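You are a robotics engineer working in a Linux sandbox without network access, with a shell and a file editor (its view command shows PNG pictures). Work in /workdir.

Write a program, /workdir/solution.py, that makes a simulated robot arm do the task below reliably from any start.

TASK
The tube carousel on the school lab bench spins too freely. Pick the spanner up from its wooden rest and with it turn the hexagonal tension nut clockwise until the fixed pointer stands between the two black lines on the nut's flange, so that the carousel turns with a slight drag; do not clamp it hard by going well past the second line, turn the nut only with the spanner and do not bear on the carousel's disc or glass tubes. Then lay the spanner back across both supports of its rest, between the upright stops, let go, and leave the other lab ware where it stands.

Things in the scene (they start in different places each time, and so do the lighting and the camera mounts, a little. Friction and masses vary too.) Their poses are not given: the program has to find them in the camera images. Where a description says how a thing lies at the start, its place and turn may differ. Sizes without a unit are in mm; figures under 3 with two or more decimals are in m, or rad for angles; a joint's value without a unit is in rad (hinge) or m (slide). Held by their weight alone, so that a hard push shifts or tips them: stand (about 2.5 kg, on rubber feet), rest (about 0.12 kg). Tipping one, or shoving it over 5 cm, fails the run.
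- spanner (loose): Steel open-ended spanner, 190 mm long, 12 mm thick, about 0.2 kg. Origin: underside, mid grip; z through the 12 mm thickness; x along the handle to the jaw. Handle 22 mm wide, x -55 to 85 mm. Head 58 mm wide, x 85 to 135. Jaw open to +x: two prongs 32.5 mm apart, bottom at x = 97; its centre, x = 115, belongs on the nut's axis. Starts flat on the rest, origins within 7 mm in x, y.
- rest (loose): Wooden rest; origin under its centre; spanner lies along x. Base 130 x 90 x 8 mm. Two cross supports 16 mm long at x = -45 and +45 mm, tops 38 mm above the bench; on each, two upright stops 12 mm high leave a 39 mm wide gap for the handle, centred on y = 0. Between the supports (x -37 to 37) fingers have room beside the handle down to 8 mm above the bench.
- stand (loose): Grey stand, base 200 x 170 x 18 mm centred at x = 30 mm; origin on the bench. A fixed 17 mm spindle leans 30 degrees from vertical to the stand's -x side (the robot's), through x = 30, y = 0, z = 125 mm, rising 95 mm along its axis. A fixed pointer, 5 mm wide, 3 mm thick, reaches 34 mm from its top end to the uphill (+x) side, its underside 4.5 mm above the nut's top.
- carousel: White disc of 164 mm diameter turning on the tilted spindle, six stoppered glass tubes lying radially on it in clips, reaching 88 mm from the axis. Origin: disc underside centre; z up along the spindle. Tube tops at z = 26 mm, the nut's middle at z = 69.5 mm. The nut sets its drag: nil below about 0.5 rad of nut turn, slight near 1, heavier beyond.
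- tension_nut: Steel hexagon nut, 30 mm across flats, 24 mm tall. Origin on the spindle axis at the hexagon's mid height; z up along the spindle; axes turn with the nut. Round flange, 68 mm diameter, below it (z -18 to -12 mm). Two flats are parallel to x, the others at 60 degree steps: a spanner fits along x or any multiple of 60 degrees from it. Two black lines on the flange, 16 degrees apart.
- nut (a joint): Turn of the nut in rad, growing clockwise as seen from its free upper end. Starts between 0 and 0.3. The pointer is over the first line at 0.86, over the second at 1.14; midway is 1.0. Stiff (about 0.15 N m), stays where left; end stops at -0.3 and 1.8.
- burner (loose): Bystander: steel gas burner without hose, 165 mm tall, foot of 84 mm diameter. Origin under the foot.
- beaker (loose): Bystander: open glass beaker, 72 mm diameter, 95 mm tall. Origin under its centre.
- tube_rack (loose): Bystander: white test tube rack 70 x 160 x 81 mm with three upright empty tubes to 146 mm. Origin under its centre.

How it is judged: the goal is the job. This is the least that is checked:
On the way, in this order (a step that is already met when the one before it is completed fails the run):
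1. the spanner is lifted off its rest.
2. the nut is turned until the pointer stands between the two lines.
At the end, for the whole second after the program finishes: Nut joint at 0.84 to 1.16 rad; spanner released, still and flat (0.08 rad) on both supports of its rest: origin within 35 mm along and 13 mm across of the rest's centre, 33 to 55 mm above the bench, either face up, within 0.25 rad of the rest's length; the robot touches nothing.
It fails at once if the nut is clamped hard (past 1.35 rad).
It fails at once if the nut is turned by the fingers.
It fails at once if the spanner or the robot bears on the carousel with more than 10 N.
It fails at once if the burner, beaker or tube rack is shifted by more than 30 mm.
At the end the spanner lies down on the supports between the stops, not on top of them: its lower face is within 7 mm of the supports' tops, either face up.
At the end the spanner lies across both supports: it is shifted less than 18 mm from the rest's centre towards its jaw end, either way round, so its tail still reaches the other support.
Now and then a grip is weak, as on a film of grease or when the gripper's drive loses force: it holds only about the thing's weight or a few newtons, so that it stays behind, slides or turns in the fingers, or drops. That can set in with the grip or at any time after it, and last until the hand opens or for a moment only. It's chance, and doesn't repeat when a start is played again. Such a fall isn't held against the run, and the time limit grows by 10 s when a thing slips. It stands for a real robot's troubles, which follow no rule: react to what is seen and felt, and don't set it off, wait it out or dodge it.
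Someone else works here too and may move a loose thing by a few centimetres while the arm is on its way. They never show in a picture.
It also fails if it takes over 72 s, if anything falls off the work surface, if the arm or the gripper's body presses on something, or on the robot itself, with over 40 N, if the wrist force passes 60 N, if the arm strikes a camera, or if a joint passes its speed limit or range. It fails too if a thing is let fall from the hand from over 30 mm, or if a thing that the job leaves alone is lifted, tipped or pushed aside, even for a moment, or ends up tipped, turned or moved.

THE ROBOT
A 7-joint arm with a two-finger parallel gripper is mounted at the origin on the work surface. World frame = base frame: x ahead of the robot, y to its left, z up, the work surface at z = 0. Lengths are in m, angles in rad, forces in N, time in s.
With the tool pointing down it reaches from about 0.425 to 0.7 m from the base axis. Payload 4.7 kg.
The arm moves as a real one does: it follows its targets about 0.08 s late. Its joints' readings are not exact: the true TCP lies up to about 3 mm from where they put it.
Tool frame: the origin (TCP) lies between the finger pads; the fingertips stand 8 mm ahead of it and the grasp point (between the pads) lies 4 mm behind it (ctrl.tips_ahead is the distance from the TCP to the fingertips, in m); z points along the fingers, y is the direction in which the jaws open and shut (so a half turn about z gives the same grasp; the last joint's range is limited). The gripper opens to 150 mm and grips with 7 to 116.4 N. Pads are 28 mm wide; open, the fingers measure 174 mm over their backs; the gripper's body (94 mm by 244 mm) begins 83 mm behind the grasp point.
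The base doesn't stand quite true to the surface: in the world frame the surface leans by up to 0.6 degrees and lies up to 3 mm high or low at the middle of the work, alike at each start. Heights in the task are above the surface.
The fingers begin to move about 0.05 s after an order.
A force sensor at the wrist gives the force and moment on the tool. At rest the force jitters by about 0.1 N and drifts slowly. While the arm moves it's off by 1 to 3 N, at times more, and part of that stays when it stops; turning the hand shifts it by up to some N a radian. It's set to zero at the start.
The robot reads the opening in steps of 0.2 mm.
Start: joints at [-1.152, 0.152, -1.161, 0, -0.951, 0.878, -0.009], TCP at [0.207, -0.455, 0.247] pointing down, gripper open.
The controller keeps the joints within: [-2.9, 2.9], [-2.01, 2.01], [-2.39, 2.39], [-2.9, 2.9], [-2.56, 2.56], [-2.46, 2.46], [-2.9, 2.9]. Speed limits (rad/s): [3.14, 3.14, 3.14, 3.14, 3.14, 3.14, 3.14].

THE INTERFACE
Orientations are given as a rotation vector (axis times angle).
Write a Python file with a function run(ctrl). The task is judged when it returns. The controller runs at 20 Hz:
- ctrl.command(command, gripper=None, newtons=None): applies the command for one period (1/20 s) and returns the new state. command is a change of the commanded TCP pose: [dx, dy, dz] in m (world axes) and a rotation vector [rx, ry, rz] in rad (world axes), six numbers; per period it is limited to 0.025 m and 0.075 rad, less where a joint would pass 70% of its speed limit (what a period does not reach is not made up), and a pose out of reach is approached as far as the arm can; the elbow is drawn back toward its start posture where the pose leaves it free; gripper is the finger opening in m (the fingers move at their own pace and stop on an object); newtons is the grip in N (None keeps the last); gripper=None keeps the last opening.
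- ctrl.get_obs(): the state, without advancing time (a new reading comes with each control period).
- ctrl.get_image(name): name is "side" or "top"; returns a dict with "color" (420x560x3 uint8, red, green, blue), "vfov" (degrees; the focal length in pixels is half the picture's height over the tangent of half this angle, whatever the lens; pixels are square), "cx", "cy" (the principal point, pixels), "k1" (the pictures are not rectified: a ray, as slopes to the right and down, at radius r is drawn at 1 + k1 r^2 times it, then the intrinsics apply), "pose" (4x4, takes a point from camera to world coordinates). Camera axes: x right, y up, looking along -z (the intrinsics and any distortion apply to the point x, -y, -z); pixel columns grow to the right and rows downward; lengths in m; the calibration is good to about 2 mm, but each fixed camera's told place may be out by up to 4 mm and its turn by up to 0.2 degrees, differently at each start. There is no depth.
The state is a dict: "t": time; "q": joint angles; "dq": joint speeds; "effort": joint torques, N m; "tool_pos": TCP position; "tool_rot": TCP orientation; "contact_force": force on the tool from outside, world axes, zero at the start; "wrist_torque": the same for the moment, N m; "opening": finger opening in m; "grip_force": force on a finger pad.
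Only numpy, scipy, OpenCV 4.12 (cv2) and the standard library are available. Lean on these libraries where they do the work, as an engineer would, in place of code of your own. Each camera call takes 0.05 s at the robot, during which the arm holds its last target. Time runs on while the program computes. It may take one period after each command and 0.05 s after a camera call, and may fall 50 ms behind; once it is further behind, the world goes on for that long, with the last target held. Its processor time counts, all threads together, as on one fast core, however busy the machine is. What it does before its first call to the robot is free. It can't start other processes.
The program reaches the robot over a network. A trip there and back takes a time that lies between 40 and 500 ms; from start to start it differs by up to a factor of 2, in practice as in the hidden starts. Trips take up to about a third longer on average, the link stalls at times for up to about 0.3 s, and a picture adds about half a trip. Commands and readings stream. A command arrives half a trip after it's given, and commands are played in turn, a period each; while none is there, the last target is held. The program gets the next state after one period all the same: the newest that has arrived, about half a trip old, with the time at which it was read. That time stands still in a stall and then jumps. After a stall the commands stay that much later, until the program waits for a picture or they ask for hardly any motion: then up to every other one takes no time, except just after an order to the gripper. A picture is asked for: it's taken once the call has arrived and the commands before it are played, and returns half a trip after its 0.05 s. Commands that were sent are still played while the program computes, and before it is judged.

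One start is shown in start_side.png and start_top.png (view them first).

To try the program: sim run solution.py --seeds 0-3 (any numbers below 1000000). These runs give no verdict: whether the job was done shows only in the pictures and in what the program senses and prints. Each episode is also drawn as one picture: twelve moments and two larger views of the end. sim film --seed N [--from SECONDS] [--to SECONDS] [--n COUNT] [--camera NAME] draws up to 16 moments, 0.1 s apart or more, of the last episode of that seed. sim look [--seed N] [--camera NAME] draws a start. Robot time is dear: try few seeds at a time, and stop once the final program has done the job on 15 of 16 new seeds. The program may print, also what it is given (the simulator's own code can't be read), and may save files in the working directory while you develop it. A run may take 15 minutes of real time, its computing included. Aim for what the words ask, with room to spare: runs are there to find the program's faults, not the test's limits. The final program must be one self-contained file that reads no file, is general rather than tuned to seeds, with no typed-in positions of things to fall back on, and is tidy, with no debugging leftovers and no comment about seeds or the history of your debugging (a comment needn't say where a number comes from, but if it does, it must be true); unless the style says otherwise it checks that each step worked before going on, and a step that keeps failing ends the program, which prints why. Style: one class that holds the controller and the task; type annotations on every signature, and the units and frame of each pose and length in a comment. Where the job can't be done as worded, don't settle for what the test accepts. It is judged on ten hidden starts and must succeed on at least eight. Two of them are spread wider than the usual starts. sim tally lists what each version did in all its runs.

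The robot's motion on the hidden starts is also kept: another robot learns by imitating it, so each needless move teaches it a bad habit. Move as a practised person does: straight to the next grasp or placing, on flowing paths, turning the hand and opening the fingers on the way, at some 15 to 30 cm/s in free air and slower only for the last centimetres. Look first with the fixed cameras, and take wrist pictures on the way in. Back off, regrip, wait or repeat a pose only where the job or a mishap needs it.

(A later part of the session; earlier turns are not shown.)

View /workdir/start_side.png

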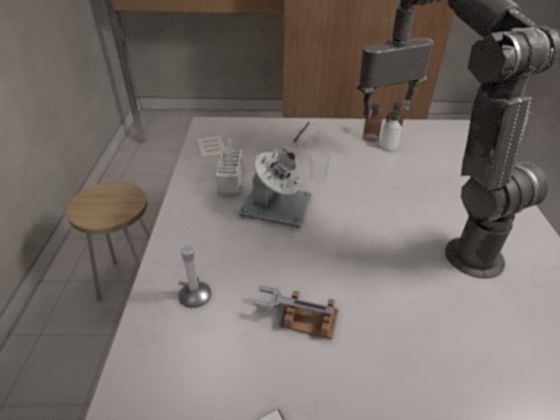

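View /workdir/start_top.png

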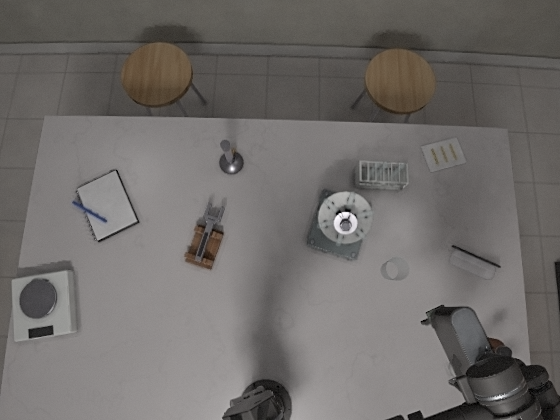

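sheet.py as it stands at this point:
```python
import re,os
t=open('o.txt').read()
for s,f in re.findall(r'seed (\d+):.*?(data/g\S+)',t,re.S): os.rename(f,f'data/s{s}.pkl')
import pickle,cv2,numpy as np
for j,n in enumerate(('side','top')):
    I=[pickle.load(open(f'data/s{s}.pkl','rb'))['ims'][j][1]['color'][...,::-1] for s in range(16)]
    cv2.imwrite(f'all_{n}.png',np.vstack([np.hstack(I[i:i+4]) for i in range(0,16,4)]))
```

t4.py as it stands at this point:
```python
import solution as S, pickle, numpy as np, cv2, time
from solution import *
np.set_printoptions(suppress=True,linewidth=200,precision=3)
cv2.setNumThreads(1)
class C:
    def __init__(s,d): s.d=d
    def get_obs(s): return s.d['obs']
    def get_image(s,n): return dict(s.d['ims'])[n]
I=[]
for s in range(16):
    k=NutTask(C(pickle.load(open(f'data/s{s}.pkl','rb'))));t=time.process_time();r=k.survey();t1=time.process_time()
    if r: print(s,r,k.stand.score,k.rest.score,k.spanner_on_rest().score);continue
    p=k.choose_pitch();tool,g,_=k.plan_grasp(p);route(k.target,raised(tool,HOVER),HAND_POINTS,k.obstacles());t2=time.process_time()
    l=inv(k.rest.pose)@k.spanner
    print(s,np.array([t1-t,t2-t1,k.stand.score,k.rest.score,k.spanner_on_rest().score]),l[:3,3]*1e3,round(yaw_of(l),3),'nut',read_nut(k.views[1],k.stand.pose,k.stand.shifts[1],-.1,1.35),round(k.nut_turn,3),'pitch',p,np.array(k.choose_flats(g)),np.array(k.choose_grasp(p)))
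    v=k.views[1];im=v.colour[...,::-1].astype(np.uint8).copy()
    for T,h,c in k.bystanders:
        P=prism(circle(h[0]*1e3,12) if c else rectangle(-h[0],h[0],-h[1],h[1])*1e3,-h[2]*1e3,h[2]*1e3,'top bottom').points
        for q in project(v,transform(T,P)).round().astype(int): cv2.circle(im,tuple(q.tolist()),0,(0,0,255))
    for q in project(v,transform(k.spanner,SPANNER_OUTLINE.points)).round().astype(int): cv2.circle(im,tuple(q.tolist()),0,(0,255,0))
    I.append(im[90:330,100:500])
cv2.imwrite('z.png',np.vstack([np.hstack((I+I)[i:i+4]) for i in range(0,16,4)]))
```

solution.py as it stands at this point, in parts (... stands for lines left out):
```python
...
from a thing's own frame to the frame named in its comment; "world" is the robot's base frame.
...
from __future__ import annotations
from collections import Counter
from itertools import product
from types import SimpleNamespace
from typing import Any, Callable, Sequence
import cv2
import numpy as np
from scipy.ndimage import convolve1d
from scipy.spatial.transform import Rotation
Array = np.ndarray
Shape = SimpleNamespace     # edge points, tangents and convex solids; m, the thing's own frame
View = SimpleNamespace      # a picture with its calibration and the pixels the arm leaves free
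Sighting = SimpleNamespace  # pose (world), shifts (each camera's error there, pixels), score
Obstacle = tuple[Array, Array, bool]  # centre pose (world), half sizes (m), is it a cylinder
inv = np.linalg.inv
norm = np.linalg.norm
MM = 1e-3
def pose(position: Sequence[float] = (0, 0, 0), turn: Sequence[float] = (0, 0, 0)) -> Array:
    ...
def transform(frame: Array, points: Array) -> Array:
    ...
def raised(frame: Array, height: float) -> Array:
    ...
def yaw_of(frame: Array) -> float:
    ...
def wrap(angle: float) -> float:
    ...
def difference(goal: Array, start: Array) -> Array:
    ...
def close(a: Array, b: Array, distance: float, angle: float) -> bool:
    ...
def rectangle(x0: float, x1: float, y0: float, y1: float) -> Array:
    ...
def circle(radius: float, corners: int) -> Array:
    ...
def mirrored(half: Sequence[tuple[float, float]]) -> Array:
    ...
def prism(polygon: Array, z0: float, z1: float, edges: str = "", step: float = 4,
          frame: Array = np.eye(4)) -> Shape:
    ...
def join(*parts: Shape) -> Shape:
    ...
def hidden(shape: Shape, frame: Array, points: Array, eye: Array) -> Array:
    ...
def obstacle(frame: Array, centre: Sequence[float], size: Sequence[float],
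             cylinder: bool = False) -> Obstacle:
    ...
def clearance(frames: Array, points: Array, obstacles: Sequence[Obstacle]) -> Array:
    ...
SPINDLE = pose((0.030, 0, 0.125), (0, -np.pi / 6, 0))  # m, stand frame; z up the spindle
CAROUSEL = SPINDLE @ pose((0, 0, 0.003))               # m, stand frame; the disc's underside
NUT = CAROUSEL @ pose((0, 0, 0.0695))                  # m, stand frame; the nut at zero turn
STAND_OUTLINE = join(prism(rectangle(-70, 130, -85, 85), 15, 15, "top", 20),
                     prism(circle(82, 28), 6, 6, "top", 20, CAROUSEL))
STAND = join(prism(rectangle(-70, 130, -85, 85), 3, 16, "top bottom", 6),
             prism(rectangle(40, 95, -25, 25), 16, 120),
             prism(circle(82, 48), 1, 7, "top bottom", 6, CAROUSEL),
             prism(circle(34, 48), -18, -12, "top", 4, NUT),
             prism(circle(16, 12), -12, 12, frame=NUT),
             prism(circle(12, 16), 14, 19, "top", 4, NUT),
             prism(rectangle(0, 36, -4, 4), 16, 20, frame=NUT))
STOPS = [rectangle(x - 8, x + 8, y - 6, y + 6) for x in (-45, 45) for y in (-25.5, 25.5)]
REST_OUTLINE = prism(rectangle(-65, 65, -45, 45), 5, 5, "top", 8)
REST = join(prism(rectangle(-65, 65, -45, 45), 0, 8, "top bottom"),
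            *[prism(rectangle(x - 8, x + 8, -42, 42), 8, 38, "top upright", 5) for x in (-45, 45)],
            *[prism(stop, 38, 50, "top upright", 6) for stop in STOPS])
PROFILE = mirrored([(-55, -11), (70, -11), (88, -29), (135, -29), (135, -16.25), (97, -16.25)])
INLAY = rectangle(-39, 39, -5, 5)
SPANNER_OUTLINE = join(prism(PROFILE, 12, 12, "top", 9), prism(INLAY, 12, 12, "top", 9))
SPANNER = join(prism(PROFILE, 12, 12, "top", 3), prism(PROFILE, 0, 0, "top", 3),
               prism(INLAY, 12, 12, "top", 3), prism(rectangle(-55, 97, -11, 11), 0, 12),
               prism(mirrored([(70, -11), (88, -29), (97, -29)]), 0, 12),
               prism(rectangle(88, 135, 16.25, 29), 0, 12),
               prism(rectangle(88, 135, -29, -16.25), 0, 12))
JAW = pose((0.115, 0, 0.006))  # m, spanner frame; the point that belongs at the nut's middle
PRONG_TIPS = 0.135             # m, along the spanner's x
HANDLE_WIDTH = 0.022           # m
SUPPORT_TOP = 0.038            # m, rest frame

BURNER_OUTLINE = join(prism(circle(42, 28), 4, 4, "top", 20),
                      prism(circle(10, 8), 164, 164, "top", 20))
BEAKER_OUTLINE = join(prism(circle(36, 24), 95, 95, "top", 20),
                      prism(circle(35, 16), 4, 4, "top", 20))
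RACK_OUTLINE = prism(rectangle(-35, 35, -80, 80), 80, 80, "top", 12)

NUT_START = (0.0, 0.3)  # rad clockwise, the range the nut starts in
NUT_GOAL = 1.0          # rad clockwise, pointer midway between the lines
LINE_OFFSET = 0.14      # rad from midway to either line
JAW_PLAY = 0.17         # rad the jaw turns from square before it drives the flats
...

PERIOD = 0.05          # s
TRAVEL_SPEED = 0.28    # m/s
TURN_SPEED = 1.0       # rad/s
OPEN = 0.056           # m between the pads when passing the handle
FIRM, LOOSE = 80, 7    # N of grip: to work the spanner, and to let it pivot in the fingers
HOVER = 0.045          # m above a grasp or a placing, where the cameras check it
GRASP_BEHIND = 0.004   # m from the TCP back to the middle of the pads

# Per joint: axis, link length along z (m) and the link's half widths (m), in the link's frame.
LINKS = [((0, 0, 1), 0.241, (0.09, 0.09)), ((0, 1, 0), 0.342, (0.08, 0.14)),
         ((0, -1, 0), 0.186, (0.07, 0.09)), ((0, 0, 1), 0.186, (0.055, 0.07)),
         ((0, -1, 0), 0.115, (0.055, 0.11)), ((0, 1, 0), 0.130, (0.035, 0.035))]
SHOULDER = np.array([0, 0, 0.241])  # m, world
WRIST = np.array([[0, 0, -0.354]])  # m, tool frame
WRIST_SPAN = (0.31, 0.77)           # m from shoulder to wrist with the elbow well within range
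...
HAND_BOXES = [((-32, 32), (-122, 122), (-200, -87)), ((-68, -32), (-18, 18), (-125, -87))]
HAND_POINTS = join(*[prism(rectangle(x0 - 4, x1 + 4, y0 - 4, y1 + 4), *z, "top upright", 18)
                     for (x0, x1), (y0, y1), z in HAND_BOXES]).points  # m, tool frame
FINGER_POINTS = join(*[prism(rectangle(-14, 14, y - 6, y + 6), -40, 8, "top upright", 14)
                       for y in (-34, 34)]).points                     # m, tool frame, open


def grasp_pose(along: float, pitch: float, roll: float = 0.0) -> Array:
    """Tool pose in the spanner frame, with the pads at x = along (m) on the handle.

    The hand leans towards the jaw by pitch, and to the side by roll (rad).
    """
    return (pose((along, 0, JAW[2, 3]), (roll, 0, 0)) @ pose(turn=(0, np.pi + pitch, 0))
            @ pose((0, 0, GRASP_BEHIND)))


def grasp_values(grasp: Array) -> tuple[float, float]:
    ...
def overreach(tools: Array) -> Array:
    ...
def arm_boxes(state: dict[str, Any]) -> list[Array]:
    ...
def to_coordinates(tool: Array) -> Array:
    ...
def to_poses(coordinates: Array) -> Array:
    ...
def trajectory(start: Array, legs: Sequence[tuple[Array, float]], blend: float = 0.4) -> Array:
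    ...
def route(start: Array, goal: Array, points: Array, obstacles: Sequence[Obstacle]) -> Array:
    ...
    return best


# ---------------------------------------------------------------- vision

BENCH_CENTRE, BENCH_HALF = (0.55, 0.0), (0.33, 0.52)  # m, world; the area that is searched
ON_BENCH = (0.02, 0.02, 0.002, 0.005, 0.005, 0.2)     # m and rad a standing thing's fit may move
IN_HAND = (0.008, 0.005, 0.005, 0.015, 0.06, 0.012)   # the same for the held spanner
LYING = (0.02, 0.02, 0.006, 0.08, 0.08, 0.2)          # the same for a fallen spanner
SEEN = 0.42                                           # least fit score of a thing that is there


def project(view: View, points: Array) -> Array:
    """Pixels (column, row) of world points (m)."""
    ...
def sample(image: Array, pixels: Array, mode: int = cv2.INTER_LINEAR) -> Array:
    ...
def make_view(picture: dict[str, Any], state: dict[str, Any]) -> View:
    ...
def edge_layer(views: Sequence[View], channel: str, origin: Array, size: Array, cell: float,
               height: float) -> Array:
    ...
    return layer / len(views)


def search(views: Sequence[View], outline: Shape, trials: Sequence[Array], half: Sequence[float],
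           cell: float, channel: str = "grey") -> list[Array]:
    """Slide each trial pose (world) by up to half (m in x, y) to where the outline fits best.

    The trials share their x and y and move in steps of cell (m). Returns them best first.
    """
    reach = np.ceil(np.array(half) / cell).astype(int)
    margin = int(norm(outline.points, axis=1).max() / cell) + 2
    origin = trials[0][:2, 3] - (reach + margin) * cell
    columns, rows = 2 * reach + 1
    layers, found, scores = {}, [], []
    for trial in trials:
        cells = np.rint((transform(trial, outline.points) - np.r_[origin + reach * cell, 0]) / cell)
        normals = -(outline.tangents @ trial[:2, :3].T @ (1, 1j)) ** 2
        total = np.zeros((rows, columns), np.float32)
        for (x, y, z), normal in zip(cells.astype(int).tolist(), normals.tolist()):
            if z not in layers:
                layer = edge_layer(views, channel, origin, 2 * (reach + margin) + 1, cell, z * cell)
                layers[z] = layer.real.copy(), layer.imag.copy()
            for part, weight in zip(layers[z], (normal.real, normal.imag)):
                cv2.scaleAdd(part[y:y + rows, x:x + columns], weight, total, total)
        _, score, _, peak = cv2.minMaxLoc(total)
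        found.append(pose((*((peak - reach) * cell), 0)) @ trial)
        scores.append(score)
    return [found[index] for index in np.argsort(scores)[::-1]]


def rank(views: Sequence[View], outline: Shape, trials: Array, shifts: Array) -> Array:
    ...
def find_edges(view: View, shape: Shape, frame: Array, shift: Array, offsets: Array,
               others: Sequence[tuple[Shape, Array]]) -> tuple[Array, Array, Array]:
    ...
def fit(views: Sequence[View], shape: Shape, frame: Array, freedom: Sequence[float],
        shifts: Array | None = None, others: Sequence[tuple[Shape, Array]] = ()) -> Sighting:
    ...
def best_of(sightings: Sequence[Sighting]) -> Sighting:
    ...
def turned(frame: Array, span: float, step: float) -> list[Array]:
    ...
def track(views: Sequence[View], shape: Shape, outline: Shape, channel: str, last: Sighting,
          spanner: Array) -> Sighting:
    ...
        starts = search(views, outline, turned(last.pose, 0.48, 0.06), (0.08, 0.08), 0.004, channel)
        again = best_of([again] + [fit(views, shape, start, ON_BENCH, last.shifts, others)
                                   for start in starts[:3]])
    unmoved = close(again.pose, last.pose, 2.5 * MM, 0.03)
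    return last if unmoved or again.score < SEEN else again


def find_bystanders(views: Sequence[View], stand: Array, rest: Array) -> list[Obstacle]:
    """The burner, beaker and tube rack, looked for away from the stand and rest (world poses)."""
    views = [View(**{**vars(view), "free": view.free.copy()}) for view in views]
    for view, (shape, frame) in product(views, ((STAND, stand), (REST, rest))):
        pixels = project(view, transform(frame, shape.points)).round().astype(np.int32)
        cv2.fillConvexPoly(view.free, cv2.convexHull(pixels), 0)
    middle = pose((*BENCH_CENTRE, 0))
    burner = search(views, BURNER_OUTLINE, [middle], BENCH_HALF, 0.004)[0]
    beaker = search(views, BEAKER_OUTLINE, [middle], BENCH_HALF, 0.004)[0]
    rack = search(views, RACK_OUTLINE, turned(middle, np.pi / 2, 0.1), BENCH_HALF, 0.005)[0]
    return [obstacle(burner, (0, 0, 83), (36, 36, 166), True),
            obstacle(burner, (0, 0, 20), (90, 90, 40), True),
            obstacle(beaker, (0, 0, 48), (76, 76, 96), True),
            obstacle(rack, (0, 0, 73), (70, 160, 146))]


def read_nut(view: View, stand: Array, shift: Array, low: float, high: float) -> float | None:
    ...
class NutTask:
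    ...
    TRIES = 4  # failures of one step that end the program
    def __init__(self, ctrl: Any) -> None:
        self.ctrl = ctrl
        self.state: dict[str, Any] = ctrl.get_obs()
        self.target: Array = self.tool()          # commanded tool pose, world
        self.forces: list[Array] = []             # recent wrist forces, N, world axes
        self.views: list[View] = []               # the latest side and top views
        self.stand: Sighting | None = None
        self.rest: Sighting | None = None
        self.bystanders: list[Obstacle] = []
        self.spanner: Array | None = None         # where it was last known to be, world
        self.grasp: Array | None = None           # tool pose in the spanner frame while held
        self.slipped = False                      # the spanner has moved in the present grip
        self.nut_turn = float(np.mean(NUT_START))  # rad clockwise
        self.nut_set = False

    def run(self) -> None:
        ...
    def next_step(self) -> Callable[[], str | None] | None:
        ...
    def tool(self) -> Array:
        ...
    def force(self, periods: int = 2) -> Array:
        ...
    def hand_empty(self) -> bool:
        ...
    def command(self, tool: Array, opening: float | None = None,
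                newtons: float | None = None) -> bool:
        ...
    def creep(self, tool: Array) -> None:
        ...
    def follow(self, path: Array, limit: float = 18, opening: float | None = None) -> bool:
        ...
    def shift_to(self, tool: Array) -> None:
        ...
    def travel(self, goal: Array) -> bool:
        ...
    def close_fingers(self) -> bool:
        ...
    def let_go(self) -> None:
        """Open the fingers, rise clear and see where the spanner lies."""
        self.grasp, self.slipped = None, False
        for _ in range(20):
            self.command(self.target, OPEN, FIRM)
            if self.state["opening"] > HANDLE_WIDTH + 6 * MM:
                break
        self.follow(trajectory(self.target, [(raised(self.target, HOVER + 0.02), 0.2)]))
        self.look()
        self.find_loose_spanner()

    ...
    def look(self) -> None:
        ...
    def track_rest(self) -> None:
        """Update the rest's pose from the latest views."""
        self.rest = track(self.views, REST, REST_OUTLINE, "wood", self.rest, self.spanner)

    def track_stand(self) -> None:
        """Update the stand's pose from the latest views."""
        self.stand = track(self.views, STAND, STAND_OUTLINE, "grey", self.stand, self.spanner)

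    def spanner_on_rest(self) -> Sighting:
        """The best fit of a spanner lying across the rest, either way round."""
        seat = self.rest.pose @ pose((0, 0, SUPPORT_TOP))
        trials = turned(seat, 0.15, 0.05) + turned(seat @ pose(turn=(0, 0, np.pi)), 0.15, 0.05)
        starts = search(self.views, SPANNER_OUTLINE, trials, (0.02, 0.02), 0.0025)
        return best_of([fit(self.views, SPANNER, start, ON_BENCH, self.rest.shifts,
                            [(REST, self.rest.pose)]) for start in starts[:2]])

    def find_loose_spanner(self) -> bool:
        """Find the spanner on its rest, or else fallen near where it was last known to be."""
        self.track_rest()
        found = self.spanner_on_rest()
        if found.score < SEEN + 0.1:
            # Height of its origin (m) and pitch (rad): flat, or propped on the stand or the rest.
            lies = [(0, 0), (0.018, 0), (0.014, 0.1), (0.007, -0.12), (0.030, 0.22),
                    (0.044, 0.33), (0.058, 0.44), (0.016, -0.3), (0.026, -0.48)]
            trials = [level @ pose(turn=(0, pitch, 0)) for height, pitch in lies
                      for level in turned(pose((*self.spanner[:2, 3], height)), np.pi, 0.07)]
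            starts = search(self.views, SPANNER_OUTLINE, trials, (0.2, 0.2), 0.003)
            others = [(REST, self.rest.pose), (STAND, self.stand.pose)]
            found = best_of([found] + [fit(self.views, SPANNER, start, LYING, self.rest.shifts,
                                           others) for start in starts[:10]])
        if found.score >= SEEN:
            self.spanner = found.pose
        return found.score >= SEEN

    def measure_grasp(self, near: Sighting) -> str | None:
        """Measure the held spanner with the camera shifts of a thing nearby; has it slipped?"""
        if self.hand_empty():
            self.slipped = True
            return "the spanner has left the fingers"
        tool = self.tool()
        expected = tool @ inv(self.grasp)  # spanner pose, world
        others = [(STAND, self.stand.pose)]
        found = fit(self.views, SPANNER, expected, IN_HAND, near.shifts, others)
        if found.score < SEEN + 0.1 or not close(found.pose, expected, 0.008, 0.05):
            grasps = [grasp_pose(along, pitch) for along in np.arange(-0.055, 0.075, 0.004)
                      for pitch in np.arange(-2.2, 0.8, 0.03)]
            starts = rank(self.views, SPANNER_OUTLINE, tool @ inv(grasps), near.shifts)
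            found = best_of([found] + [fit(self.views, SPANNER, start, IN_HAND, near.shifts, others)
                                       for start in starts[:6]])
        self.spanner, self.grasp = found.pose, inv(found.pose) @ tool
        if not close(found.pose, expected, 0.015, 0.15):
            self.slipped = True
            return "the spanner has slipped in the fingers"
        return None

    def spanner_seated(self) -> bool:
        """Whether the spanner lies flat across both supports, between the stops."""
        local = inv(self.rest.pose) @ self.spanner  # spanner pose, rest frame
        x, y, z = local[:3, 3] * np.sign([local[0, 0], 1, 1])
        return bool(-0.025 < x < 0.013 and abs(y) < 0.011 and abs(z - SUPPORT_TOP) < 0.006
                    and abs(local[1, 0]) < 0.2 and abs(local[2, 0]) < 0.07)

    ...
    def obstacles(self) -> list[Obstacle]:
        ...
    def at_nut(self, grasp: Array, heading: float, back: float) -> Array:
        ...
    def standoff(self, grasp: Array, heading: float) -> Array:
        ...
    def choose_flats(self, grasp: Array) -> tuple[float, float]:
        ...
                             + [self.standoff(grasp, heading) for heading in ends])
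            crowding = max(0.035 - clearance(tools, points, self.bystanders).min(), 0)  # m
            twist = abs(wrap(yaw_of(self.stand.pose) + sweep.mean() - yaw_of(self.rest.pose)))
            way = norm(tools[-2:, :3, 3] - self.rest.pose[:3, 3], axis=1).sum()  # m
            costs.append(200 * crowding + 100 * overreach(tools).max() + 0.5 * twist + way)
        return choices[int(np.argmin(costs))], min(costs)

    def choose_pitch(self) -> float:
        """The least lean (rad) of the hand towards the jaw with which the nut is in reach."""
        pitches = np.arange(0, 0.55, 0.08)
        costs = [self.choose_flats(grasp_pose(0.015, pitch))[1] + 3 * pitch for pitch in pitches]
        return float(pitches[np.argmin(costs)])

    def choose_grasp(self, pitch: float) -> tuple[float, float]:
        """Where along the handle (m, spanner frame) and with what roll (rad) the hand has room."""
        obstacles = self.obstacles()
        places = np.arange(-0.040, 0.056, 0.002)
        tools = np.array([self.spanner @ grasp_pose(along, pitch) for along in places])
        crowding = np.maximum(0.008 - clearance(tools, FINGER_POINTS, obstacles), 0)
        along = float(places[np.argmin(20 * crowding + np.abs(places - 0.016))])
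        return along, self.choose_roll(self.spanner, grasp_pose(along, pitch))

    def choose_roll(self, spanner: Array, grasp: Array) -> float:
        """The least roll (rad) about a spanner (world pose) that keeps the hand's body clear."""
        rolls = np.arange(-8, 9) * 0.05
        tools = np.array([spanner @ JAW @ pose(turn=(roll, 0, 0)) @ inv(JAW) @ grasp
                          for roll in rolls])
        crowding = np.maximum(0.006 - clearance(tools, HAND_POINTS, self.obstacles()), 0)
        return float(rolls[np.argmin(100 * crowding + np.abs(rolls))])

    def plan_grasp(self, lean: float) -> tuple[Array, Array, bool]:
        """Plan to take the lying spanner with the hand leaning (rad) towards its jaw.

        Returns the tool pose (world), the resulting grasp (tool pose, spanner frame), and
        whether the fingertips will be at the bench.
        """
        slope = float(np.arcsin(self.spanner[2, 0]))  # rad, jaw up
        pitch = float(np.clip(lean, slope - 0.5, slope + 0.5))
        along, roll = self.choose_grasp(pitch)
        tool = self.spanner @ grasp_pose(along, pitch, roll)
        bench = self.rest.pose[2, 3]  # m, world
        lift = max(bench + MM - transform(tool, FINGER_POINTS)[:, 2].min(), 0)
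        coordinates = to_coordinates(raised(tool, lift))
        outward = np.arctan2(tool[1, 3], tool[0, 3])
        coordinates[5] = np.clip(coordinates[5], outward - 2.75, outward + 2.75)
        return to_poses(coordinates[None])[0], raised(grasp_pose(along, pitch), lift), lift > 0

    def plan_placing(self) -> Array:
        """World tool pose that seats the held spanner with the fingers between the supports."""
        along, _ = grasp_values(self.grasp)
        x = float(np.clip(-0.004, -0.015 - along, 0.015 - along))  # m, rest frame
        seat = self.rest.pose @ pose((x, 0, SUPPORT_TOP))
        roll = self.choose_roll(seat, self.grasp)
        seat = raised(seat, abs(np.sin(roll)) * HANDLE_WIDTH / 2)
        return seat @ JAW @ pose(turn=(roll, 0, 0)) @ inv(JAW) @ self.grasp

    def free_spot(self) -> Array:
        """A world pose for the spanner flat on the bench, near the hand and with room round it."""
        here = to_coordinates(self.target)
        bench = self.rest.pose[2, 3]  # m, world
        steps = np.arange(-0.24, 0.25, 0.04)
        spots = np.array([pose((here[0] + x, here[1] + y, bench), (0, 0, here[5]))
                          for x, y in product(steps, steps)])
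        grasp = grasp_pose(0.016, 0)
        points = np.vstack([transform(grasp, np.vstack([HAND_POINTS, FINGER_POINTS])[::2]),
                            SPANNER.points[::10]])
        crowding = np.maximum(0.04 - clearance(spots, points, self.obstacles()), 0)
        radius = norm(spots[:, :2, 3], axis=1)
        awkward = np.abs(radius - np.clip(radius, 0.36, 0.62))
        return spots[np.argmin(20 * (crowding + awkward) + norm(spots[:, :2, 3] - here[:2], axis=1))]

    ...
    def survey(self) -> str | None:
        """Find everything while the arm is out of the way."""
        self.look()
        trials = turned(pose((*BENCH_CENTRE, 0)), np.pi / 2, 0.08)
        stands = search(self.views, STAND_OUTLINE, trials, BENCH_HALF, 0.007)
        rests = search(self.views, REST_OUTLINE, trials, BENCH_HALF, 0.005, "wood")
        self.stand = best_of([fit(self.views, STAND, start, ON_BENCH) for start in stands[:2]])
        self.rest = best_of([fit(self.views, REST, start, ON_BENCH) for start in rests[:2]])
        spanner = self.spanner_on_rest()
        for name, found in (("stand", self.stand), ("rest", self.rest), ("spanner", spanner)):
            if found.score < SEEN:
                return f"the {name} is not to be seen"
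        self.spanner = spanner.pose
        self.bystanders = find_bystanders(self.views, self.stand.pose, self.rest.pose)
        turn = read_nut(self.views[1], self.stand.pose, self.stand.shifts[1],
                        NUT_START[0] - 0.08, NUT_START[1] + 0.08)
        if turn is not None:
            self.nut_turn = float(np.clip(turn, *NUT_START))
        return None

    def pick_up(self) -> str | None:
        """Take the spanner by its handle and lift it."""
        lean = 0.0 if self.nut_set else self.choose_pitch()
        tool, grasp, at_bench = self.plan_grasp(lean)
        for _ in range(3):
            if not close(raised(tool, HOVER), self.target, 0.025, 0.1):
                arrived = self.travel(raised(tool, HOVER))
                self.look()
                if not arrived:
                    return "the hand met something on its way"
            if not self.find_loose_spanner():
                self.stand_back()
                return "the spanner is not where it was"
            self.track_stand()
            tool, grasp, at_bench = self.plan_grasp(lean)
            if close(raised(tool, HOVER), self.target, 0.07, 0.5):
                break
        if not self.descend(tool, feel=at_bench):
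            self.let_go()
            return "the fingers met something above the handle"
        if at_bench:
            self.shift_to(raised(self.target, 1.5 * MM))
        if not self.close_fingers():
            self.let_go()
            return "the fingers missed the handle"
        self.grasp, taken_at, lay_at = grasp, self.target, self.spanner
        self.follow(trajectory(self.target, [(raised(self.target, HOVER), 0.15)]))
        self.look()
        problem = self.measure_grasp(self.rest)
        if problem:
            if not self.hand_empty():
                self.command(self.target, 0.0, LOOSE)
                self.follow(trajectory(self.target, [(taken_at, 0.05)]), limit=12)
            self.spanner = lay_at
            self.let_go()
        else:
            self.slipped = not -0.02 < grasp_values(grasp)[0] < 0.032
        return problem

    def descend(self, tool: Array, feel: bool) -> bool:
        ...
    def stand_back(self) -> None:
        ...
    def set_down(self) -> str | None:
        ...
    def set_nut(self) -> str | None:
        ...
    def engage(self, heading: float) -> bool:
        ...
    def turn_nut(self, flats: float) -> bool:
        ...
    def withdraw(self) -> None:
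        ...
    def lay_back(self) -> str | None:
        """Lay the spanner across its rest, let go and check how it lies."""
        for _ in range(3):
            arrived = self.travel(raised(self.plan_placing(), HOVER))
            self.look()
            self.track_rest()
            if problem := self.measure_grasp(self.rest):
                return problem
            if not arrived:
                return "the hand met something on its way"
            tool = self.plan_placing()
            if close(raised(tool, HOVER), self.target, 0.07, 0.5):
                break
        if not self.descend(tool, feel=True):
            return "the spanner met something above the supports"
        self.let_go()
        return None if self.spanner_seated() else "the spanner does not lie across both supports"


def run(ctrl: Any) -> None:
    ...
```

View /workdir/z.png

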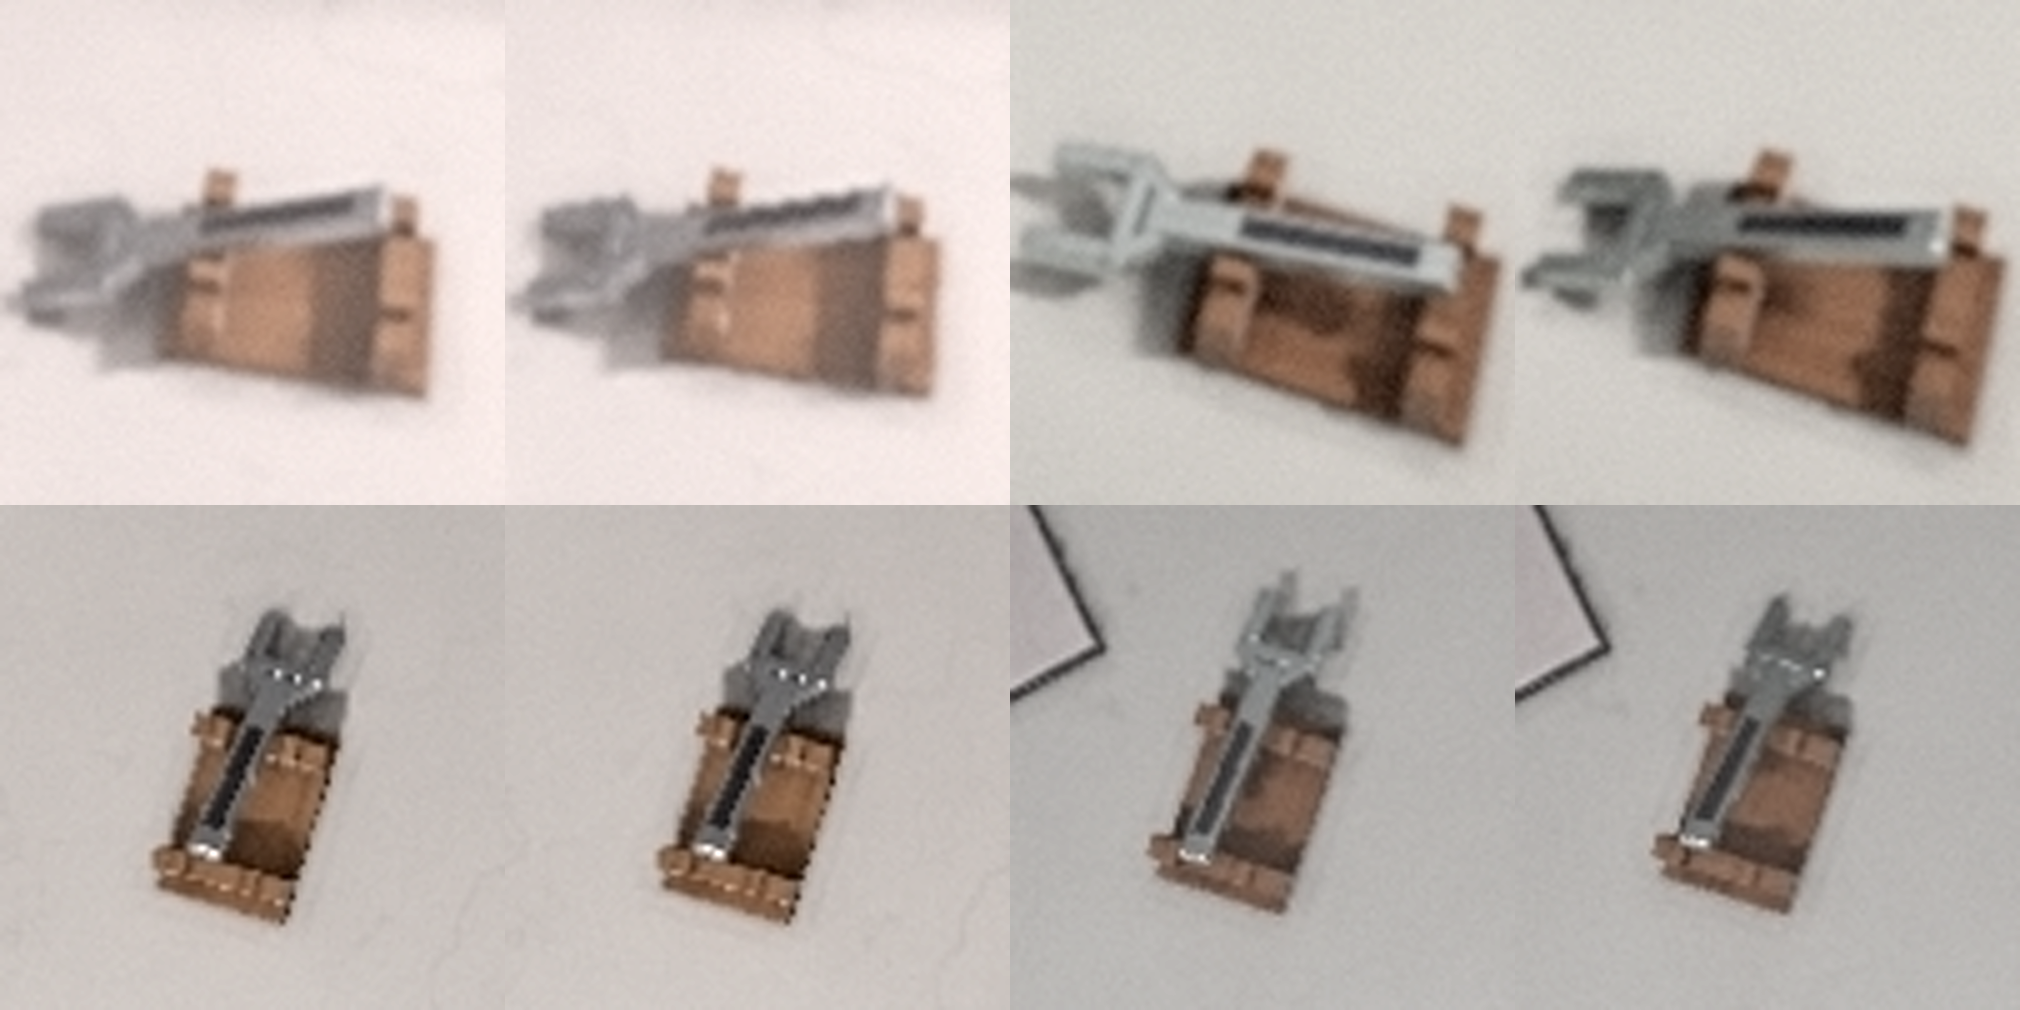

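```bash
cd /workdir; cat > ed.py <<'E'
import re
class Ed:
    def __enter__(s): s.t=open('solution.py').read();return s
    def __exit__(s,e,*a):
        if e is None: open('solution.py','w').write(s.t)
    def rep(s,a,b):
        assert s.t.count(a)==1,(s.t.count(a),a);s.t=s.t.replace(a,b)
    def fn(s,name,new):
        m=re.search(r'^( *)def '+name+r'\(',s.t,re.M);n=len(m.group(1))
        e=re.search(r'\n\n+(?= {0,%d}\S)'%n,s.t[m.start():])
        s.t=s.t[:m.start()]+new.strip('\n')+s.t[m.start()+(e.start() if new else e.end()):]
E
python3 - <<'E'
from ed import Ed
with Ed() as e:
    e.fn('find_bystanders','''
def without(views: Sequence[View], shape: Shape, frame: Array) -> list[View]:
    """Copies of the views with a shape at frame (world) blanked out."""
    copies = [View(**{**vars(view), "free": view.free.copy()}) for view in views]
    for view in copies:
        hull = cv2.convexHull(project(view, transform(frame, shape.points)).astype(np.int32))
        cv2.fillConvexPoly(view.free, hull, 0)
        cv2.polylines(view.free, [hull], True, 0, 5)
    return copies


def find_bystanders(views: Sequence[View], stand: Array, rest: Array) -> list[Obstacle]:
    """The burner, tube rack and beaker, looked for round the stand and the rest (world poses)."""
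    views = without(without(views, STAND, stand), REST, rest)
    middle, half = pose((*BENCH_CENTRE, 0)), np.array(BENCH_HALF)
    burner = search(views, BURNER_OUTLINE, [middle], half, 0.004)[0]
    views = without(views, BURNER_OUTLINE, burner)
    rack = search(views, RACK_OUTLINE, turned(middle, np.pi / 2, 0.1), half - (0.08, 0), 0.005)[0]
    views = without(without(views, RACK_OUTLINE, rack), RACK_OUTLINE, raised(rack, -0.08))
    beaker = search(views, BEAKER_OUTLINE, [middle], half, 0.003)[0]
    return [obstacle(burner, (0, 0, 83), (36, 36, 166), True),
            obstacle(burner, (0, 0, 15), (86, 86, 30), True),
            obstacle(beaker, (0, 0, 48), (76, 76, 96), True),
            obstacle(rack, (0, 0, 73), (70, 160, 146))]
''')
    e.fn('spanner_on_rest','''
    def spanner_on_rest(self) -> Sighting:
        """The best fit of a spanner on the rest, flat or tipped jaw down over the front support."""
        edge = self.rest.pose @ pose((SUPPORT_EDGE, 0, SUPPORT_TOP))  # world
        trials = [level @ pose(turn=(0, tip, 0)) @ pose((-SUPPORT_EDGE, 0, 0))
                  for level in turned(edge, 0.15, 0.05) for tip in (0, 0.15, 0.3, 0.42, 0.48)]
        starts = search(self.views, SPANNER_OUTLINE, trials, (0.02, 0.02), 0.0025)
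        return best_of([fit(self.views, SPANNER, start, ON_REST, self.rest.shifts,
                            [(REST, self.rest.pose)]) for start in starts[:3]])
''')
    e.rep('''    The trials share their x and y and move in steps of cell (m). Returns them best first.''','''    All start from the first one's x and y and move in steps of cell (m). Returns them best first.''')
    e.rep('''    for trial in trials:
        cells =''','''    for trial in trials:
        trial = pose((*(trials[0] - trial)[:2, 3], 0)) @ trial
        cells =''')
    e.rep('''IN_HAND = (''','''ON_REST = (0.02, 0.02, 0.003, 0.01, 0.03, 0.2)        # the same for the spanner on its rest
IN_HAND = (''')
    e.rep('''SUPPORT_TOP = 0.038            # m, rest frame
''','''SUPPORT_TOP = 0.038            # m, along the rest's z
SUPPORT_EDGE = 0.053           # m, along the rest's x
SEAT = -0.010                  # m, along the rest's x; laid here, the heavy jaw can't tip it
''')
    e.fn('choose_pitch','');e.fn('choose_grasp','')
    e.fn('choose_roll','''
    def choose_roll(self, spanner: Array, grasp: Array) -> tuple[float, float]:
        """The least roll (rad) about a spanner (world pose) that frees the hand, and its cost."""
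        rolls = np.arange(-6, 7) * 0.06
        tools = np.array([rolled(spanner, roll) @ grasp for roll in rolls])
        crowding = np.maximum(0.005 - clearance(tools, HAND_POINTS, self.obstacles()), 0)  # m
        costs = 500 * crowding + 100 * overreach(tools) + 3 * np.abs(rolls)
        return float(rolls[costs.argmin()]), costs.min()

    def choose_place(self, pitch: float) -> tuple[float, float]:
        """Where on the handle (m, spanner frame) leaning (rad) fingers have room, and its cost."""
        places = np.arange(-0.040, 0.056, 0.002)
        tools = np.array([self.spanner @ grasp_pose(along, pitch) for along in places])
        crowding = np.maximum(0.007 - clearance(tools, FINGER_POINTS, self.obstacles()), 0)  # m
        costs = 500 * crowding + 20 * np.abs(places - GRASP_ALONG)
        return float(places[costs.argmin()]), costs.min()
''')
    e.fn('plan_grasp','''
    def plan_grasp(self) -> tuple[Array, Array, bool]:
        """Plan a grasp of the lying spanner with which the hand has room here and at the nut.

        Returns the tool pose (world), the resulting grasp (tool pose, spanner frame), and
        whether the fingertips will be at the bench.
        """
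        dip = -np.arcsin(self.spanner[2, 0])  # rad, jaw down
        options = []
        for pitch in np.arange(-3, 6) * 0.08:
            along, place_cost = self.choose_place(pitch)
            roll, roll_cost = self.choose_roll(self.spanner, grasp_pose(along, pitch))
            nut_cost = 0 if self.nut_set else self.choose_flats(grasp_pose(along, pitch))[1]
            lean_cost = 3 * abs(pitch) + 5 * max(abs(pitch + dip) - 0.5, 0)
            options.append((place_cost + roll_cost + nut_cost + lean_cost, along, pitch, roll))
        _, along, pitch, roll = min(options)
        tool = rolled(self.spanner, roll) @ grasp_pose(along, pitch)
        bench = self.rest.pose[2, 3]  # m, world
        lift = max(bench + MM - transform(tool, FINGER_POINTS)[:, 2].min(), 0)
        coordinates = to_coordinates(raised(tool, lift))
        outward = np.arctan2(tool[1, 3], tool[0, 3])
        coordinates[5] = np.clip(coordinates[5], outward - TWIST_LIMIT, outward + TWIST_LIMIT)
        return to_poses(coordinates[None])[0], raised(grasp_pose(along, pitch), lift), lift > 0
''')
    e.fn('plan_placing','''
    def plan_placing(self) -> Array:
        """World tool pose that seats the held spanner with the fingers between the supports."""
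        along, _ = grasp_values(self.grasp)
        x = float(np.clip(SEAT, -0.017 - along, 0.015 - along))  # m, rest frame
        seat = self.rest.pose @ pose((x, 0, SUPPORT_TOP))
        roll, _ = self.choose_roll(seat, self.grasp)
        return raised(rolled(seat, roll), abs(np.sin(roll)) * HANDLE_WIDTH / 2) @ self.grasp
''')
    e.fn('grasp_pose','''
def grasp_pose(along: float, pitch: float) -> Array:
    """Tool pose in the spanner frame: pads at x = along (m), leaning to the jaw by pitch (rad)."""
    return pose((along, 0, JAW[2, 3]), (0, np.pi + pitch, 0)) @ pose((0, 0, GRASP_BEHIND))


def rolled(spanner: Array, roll: float) -> Array:
    """A world spanner pose turned by roll (rad) about the handle's centre line."""
    return spanner @ JAW @ pose(turn=(roll, 0, 0)) @ inv(JAW)
''')
    e.rep('''GRASP_BEHIND = 0.004 ''','''TWIST_LIMIT = 2.75     # rad the hand may head away from the arm's direction
GRASP_ALONG = 0.020    # m, spanner frame; as near its balance point as the supports allow
GRASP_BEHIND = 0.004 ''')
    e.rep("grasp_pose(0.016, 0)","grasp_pose(GRASP_ALONG, 0)")
    e.rep("        lean = 0.0 if self.nut_set else self.choose_pitch()\n","")
    e.t=e.t.replace("plan_grasp(lean)","plan_grasp()")
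    e.rep("not -0.02 < grasp_values(grasp)[0] < 0.032","not -0.012 < grasp_values(grasp)[0] < 0.035")
    e.rep("-0.025 < x < 0.013","-0.028 < x < 0.005")
E
sed -i 's/p=k.choose_pitch();tool,g,_=k.plan_grasp(p)/tool,g,_=k.plan_grasp();p=np.array(grasp_values(g))/; s/np.array(k.choose_grasp(p))/np.array(k.choose_roll(k.spanner,g)),round(l[2,0],2),round(k.rest.pose[2,3],4),(k.rest.shifts-k.stand.shifts).ravel().round(1)/; s/,read_nut(k.views\[1\],k.stand.pose,k.stand.shifts\[1\],-.1,1.35)//' t4.py; OMP_NUM_THREADS=1 python3 t4.py
cat > rec.txt <<'E'


import pickle, traceback
def run(ctrl):
    cv2.setNumThreads(1);np.set_printoptions(suppress=True,linewidth=200,precision=3)
    L=[];IM=[];tag=['']
    class W:
        def get_obs(s): return ctrl.get_obs()
        def get_image(s,n):
            im=ctrl.get_image(n);IM.append((tag[:],n,im,ctrl.get_obs(),{a:b for a,b in vars(k).items() if a in('stand','rest','spanner','grasp','nut_turn','bystanders','target','nut_set')}));return im
        def command(s,d,g=None,n=None):
            g,n=FAULT(k,tag,g,n)
            o=ctrl.command(d,g,n);L.append((tag[:],k.target,o));return o
    k=NutTask(W())
    def wrapm(name):
        f=getattr(k,name)
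        def g(*a,**kw):
            tag.append(name);n=len(L);t=k.state['t'];old=(k.rest,k.stand);r=f(*a,**kw);tag.pop();x=''
            if len(L)>n:
                F=np.array([l[2]['contact_force'] for l in L[n:]]);x=f"dF {norm(F-F[0],axis=1).max():.1f} q3 {min(l[2]['q'][2] for l in L[n:]):.2f} op {k.state['opening']*1e3:.1f} gf {k.state['grip_force']:.0f}"
            if name=='measure_grasp' and k.grasp is not None: x=f"{k.grasp[:3,3]*1e3} {difference(k.grasp,grasp_pose(0,0))[3:]} sc {LAST[0]:.2f}"
            if name=='find_loose_spanner': l=inv(k.rest.pose)@k.spanner;x=f"{l[:3,3]*1e3} {difference(l,np.eye(4))[3:]} sc {LAST[0]:.2f}"
            if name in('survey','set_nut','turn_nut'): x+=f" nut {k.nut_turn:.3f} {np.array(a)}"
            if name=='set_nut': x+=f" read {read_nut(k.views[1],k.stand.pose,k.stand.shifts[1],-.1,1.35)}"
            if name in('engage','turn_nut'): J=k.tool()@inv(k.grasp)@JAW;x+=f" nut-in-jaw {(inv(J)@k.stand.pose@NUT)[:3,3]*1e3}"
            if name[:5]=='track':
                if old[0] is k.rest and old[1] is k.stand: return r
                x=f"MOVED {difference(k.rest.pose,old[0].pose)*1e3+difference(k.stand.pose,old[1].pose)*1e3} {k.rest.score:.2f} {k.stand.score:.2f}"
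            LAST[0]=0
            if not(name in('travel','let_go','pick_up','lay_back') and r in(True,None) and QUIET): print(f"{t:5.1f}-{k.state['t']:5.1f} {name} {r} {x}")
            return r
        g.__name__=name;setattr(k,name,g)
    LAST=[0];f0=fit
    def fit2(v,sh,*a,**kw):
        r=f0(v,sh,*a,**kw)
        if sh is SPANNER: LAST[0]=max(LAST[0],r.score)
        return r
    globals()['fit']=fit2
    for n in 'survey pick_up set_down set_nut lay_back travel descend close_fingers let_go engage turn_nut withdraw measure_grasp find_loose_spanner track_rest track_stand stand_back'.split(): wrapm(n)
    try: k.run()
    except Exception: print(traceback.format_exc())
    finally:
        globals()['fit']=f0
        f=f"data/g{IM[1][2]['pose'][0,3]:.7f}.pkl";print(f);pickle.dump((L,IM),open(f,'wb'))
QUIET=False
def FAULT(k,tag,g,n): return g,n
E
cat > go.sh <<'E'
cat solution.py rec.txt $2 > dev.py; sim run dev.py --seeds $1 > o.txt; grep -v -e printed: -e 'data/g' o.txt; cat o.txt >> all_runs.txt
python3 -c "
import re,os
for b in re.split(r'(?m)^(?=seed \d+:)',open('o.txt').read()):
    m=re.search(r'seed (\d+):.*?(data/g\S+)',b,re.S)
    if m and os.path.exists(m[2]): os.rename(m[2],f'data/r{m[1]}.pkl')"
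E
```

View /workdir/z.png

```text
0 [0.244 0.034 0.628 0.57  0.591] [ 0.977  4.397 38.672] -0.036 nut 0.195 pitch [ 0.012 -0.   ] [1.047 0.935] [0. 0.] -0.01 0.0013 [-0.5  0.1 -1.3 -0.6]
1 [0.272 0.035 0.582 0.57  0.566] [ 0.42  -3.436 42.421] -0.007 nut 0.289 pitch [ 0.014 -0.   ] [0.    0.558] [0. 0.] -0.02 0.0005 [-0.1  0.3 -1.8  0.1]
2 [0.269 0.034 0.649 0.621 0.554] [-3.999  1.021 40.525] -0.018 nut 0.089 pitch [ 0.018 -0.   ] [0.    0.793] [0. 0.] -0.01 -0.0001 [ 0.1 -0.1 -0.5  0.3]
3 [0.264 0.035 0.685 0.565 0.564] [ 2.666 -2.719 38.915] 0.007 nut 0.279 pitch [0.012 0.16 ] [0.    0.943] [0. 0.] -0.01 0.0008 [ 0.   0.6 -0.2 -0.3]
4 [0.264 0.037 0.677 0.581 0.574] [ 3.293 -0.384 41.956] -0.006 nut 0.148 pitch [ 0.012 -0.   ] [0.    0.915] [0. 0.] -0.02 0.001 [ 0.3 -0.5  1.1 -0.2]
5 [0.274 0.036 0.674 0.584 0.593] [-5.28   4.476 39.947] -0.017 nut 0.211 pitch [ 0.02 -0.  ] [1.047 0.669] [0. 0.] -0.01 -0.0009 [-0.1  0.2 -0.5 -0.4]
6 [0.267 0.036 0.632 0.595 0.603] [ 2.429 -3.967 43.775] 0.021 nut 0.256 pitch [ 0.012 -0.   ] [0.    0.894] [0. 0.] 0.01 -0.001 [-0.   1.4 -0.6  0.1]
7 [0.265 0.039 0.621 0.592 0.605] [ 3.526 -0.091 38.802] -0.015 nut 0.0 pitch [ 0.01 -0.  ] [1.047 0.734] [0. 0.] -0.0 0.0006 [ 0.   0.2 -0.6 -0.8]
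8 [0.257 0.038 0.659 0.556 0.579] [-4.34  -0.026 39.562] -0.016 nut 0.02 pitch [0.02 0.16] [0.    0.947] [-0.18  0.54] -0.01 0.0017 [0.2 0.5 0.3 0.5]
9 [0.239 0.036 0.655 0.546 0.582] [-5.699 -0.336 38.634] -0.037 nut 0.278 pitch [0.02 0.08] [1.047 0.871] [0. 0.] -0.0 0.0002 [-0.  -0.   0.  -0.3]
10 [0.237 0.034 0.648 0.565 0.577] [-1.45   3.584 39.55 ] -0.014 nut 0.163 pitch [ 0.016 -0.   ] [1.047 1.283] [0. 0.] 0.0 0.0001 [-0.2 -0.2 -0.1 -0.7]
11 [0.258 0.036 0.617 0.598 0.519] [11.409  1.457 59.123] -0.005 nut 0.086 pitch [ 0.004 -0.   ] [1.047 0.708] [0. 0.] -0.45 0.0018 [-0.4 -0.5  0.   0.1]
12 [0.257 0.039 0.641 0.602 0.593] [ 4.284  3.573 41.756] -0.001 nut 0.015 pitch [ 0.01 -0.  ] [0.    0.932] [0. 0.] -0.06 0.0001 [ 0.5  1.  -0.5 -0.1]
13 [0.253 0.034 0.678 0.608 0.485] [ 9.689  3.431 62.066] 0.011 nut 0.23 pitch [ 0.008 -0.   ] [0.    1.137] [0.18 0.54] -0.44 0.0021 [-0.6 -0.1 -0.5 -0.4]
14 [0.247 0.039 0.61  0.57  0.562] [-0.883  1.187 37.106] -0.032 nut 0.207 pitch [ 0.014 -0.   ] [0.    0.879] [-0.24  0.72] 0.0 0.0018 [-0.3 -0.1 -0.4 -0. ]
15 [0.259 0.034 0.719 0.585 0.557] [-0.642  5.484 39.57 ] 0.017 nut 0.24 pitch [ 0.016 -0.   ] [1.047 0.768] [0. 0.] -0.02 0.0004 [-0.6  0.6 -0.7 -0.3]
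```

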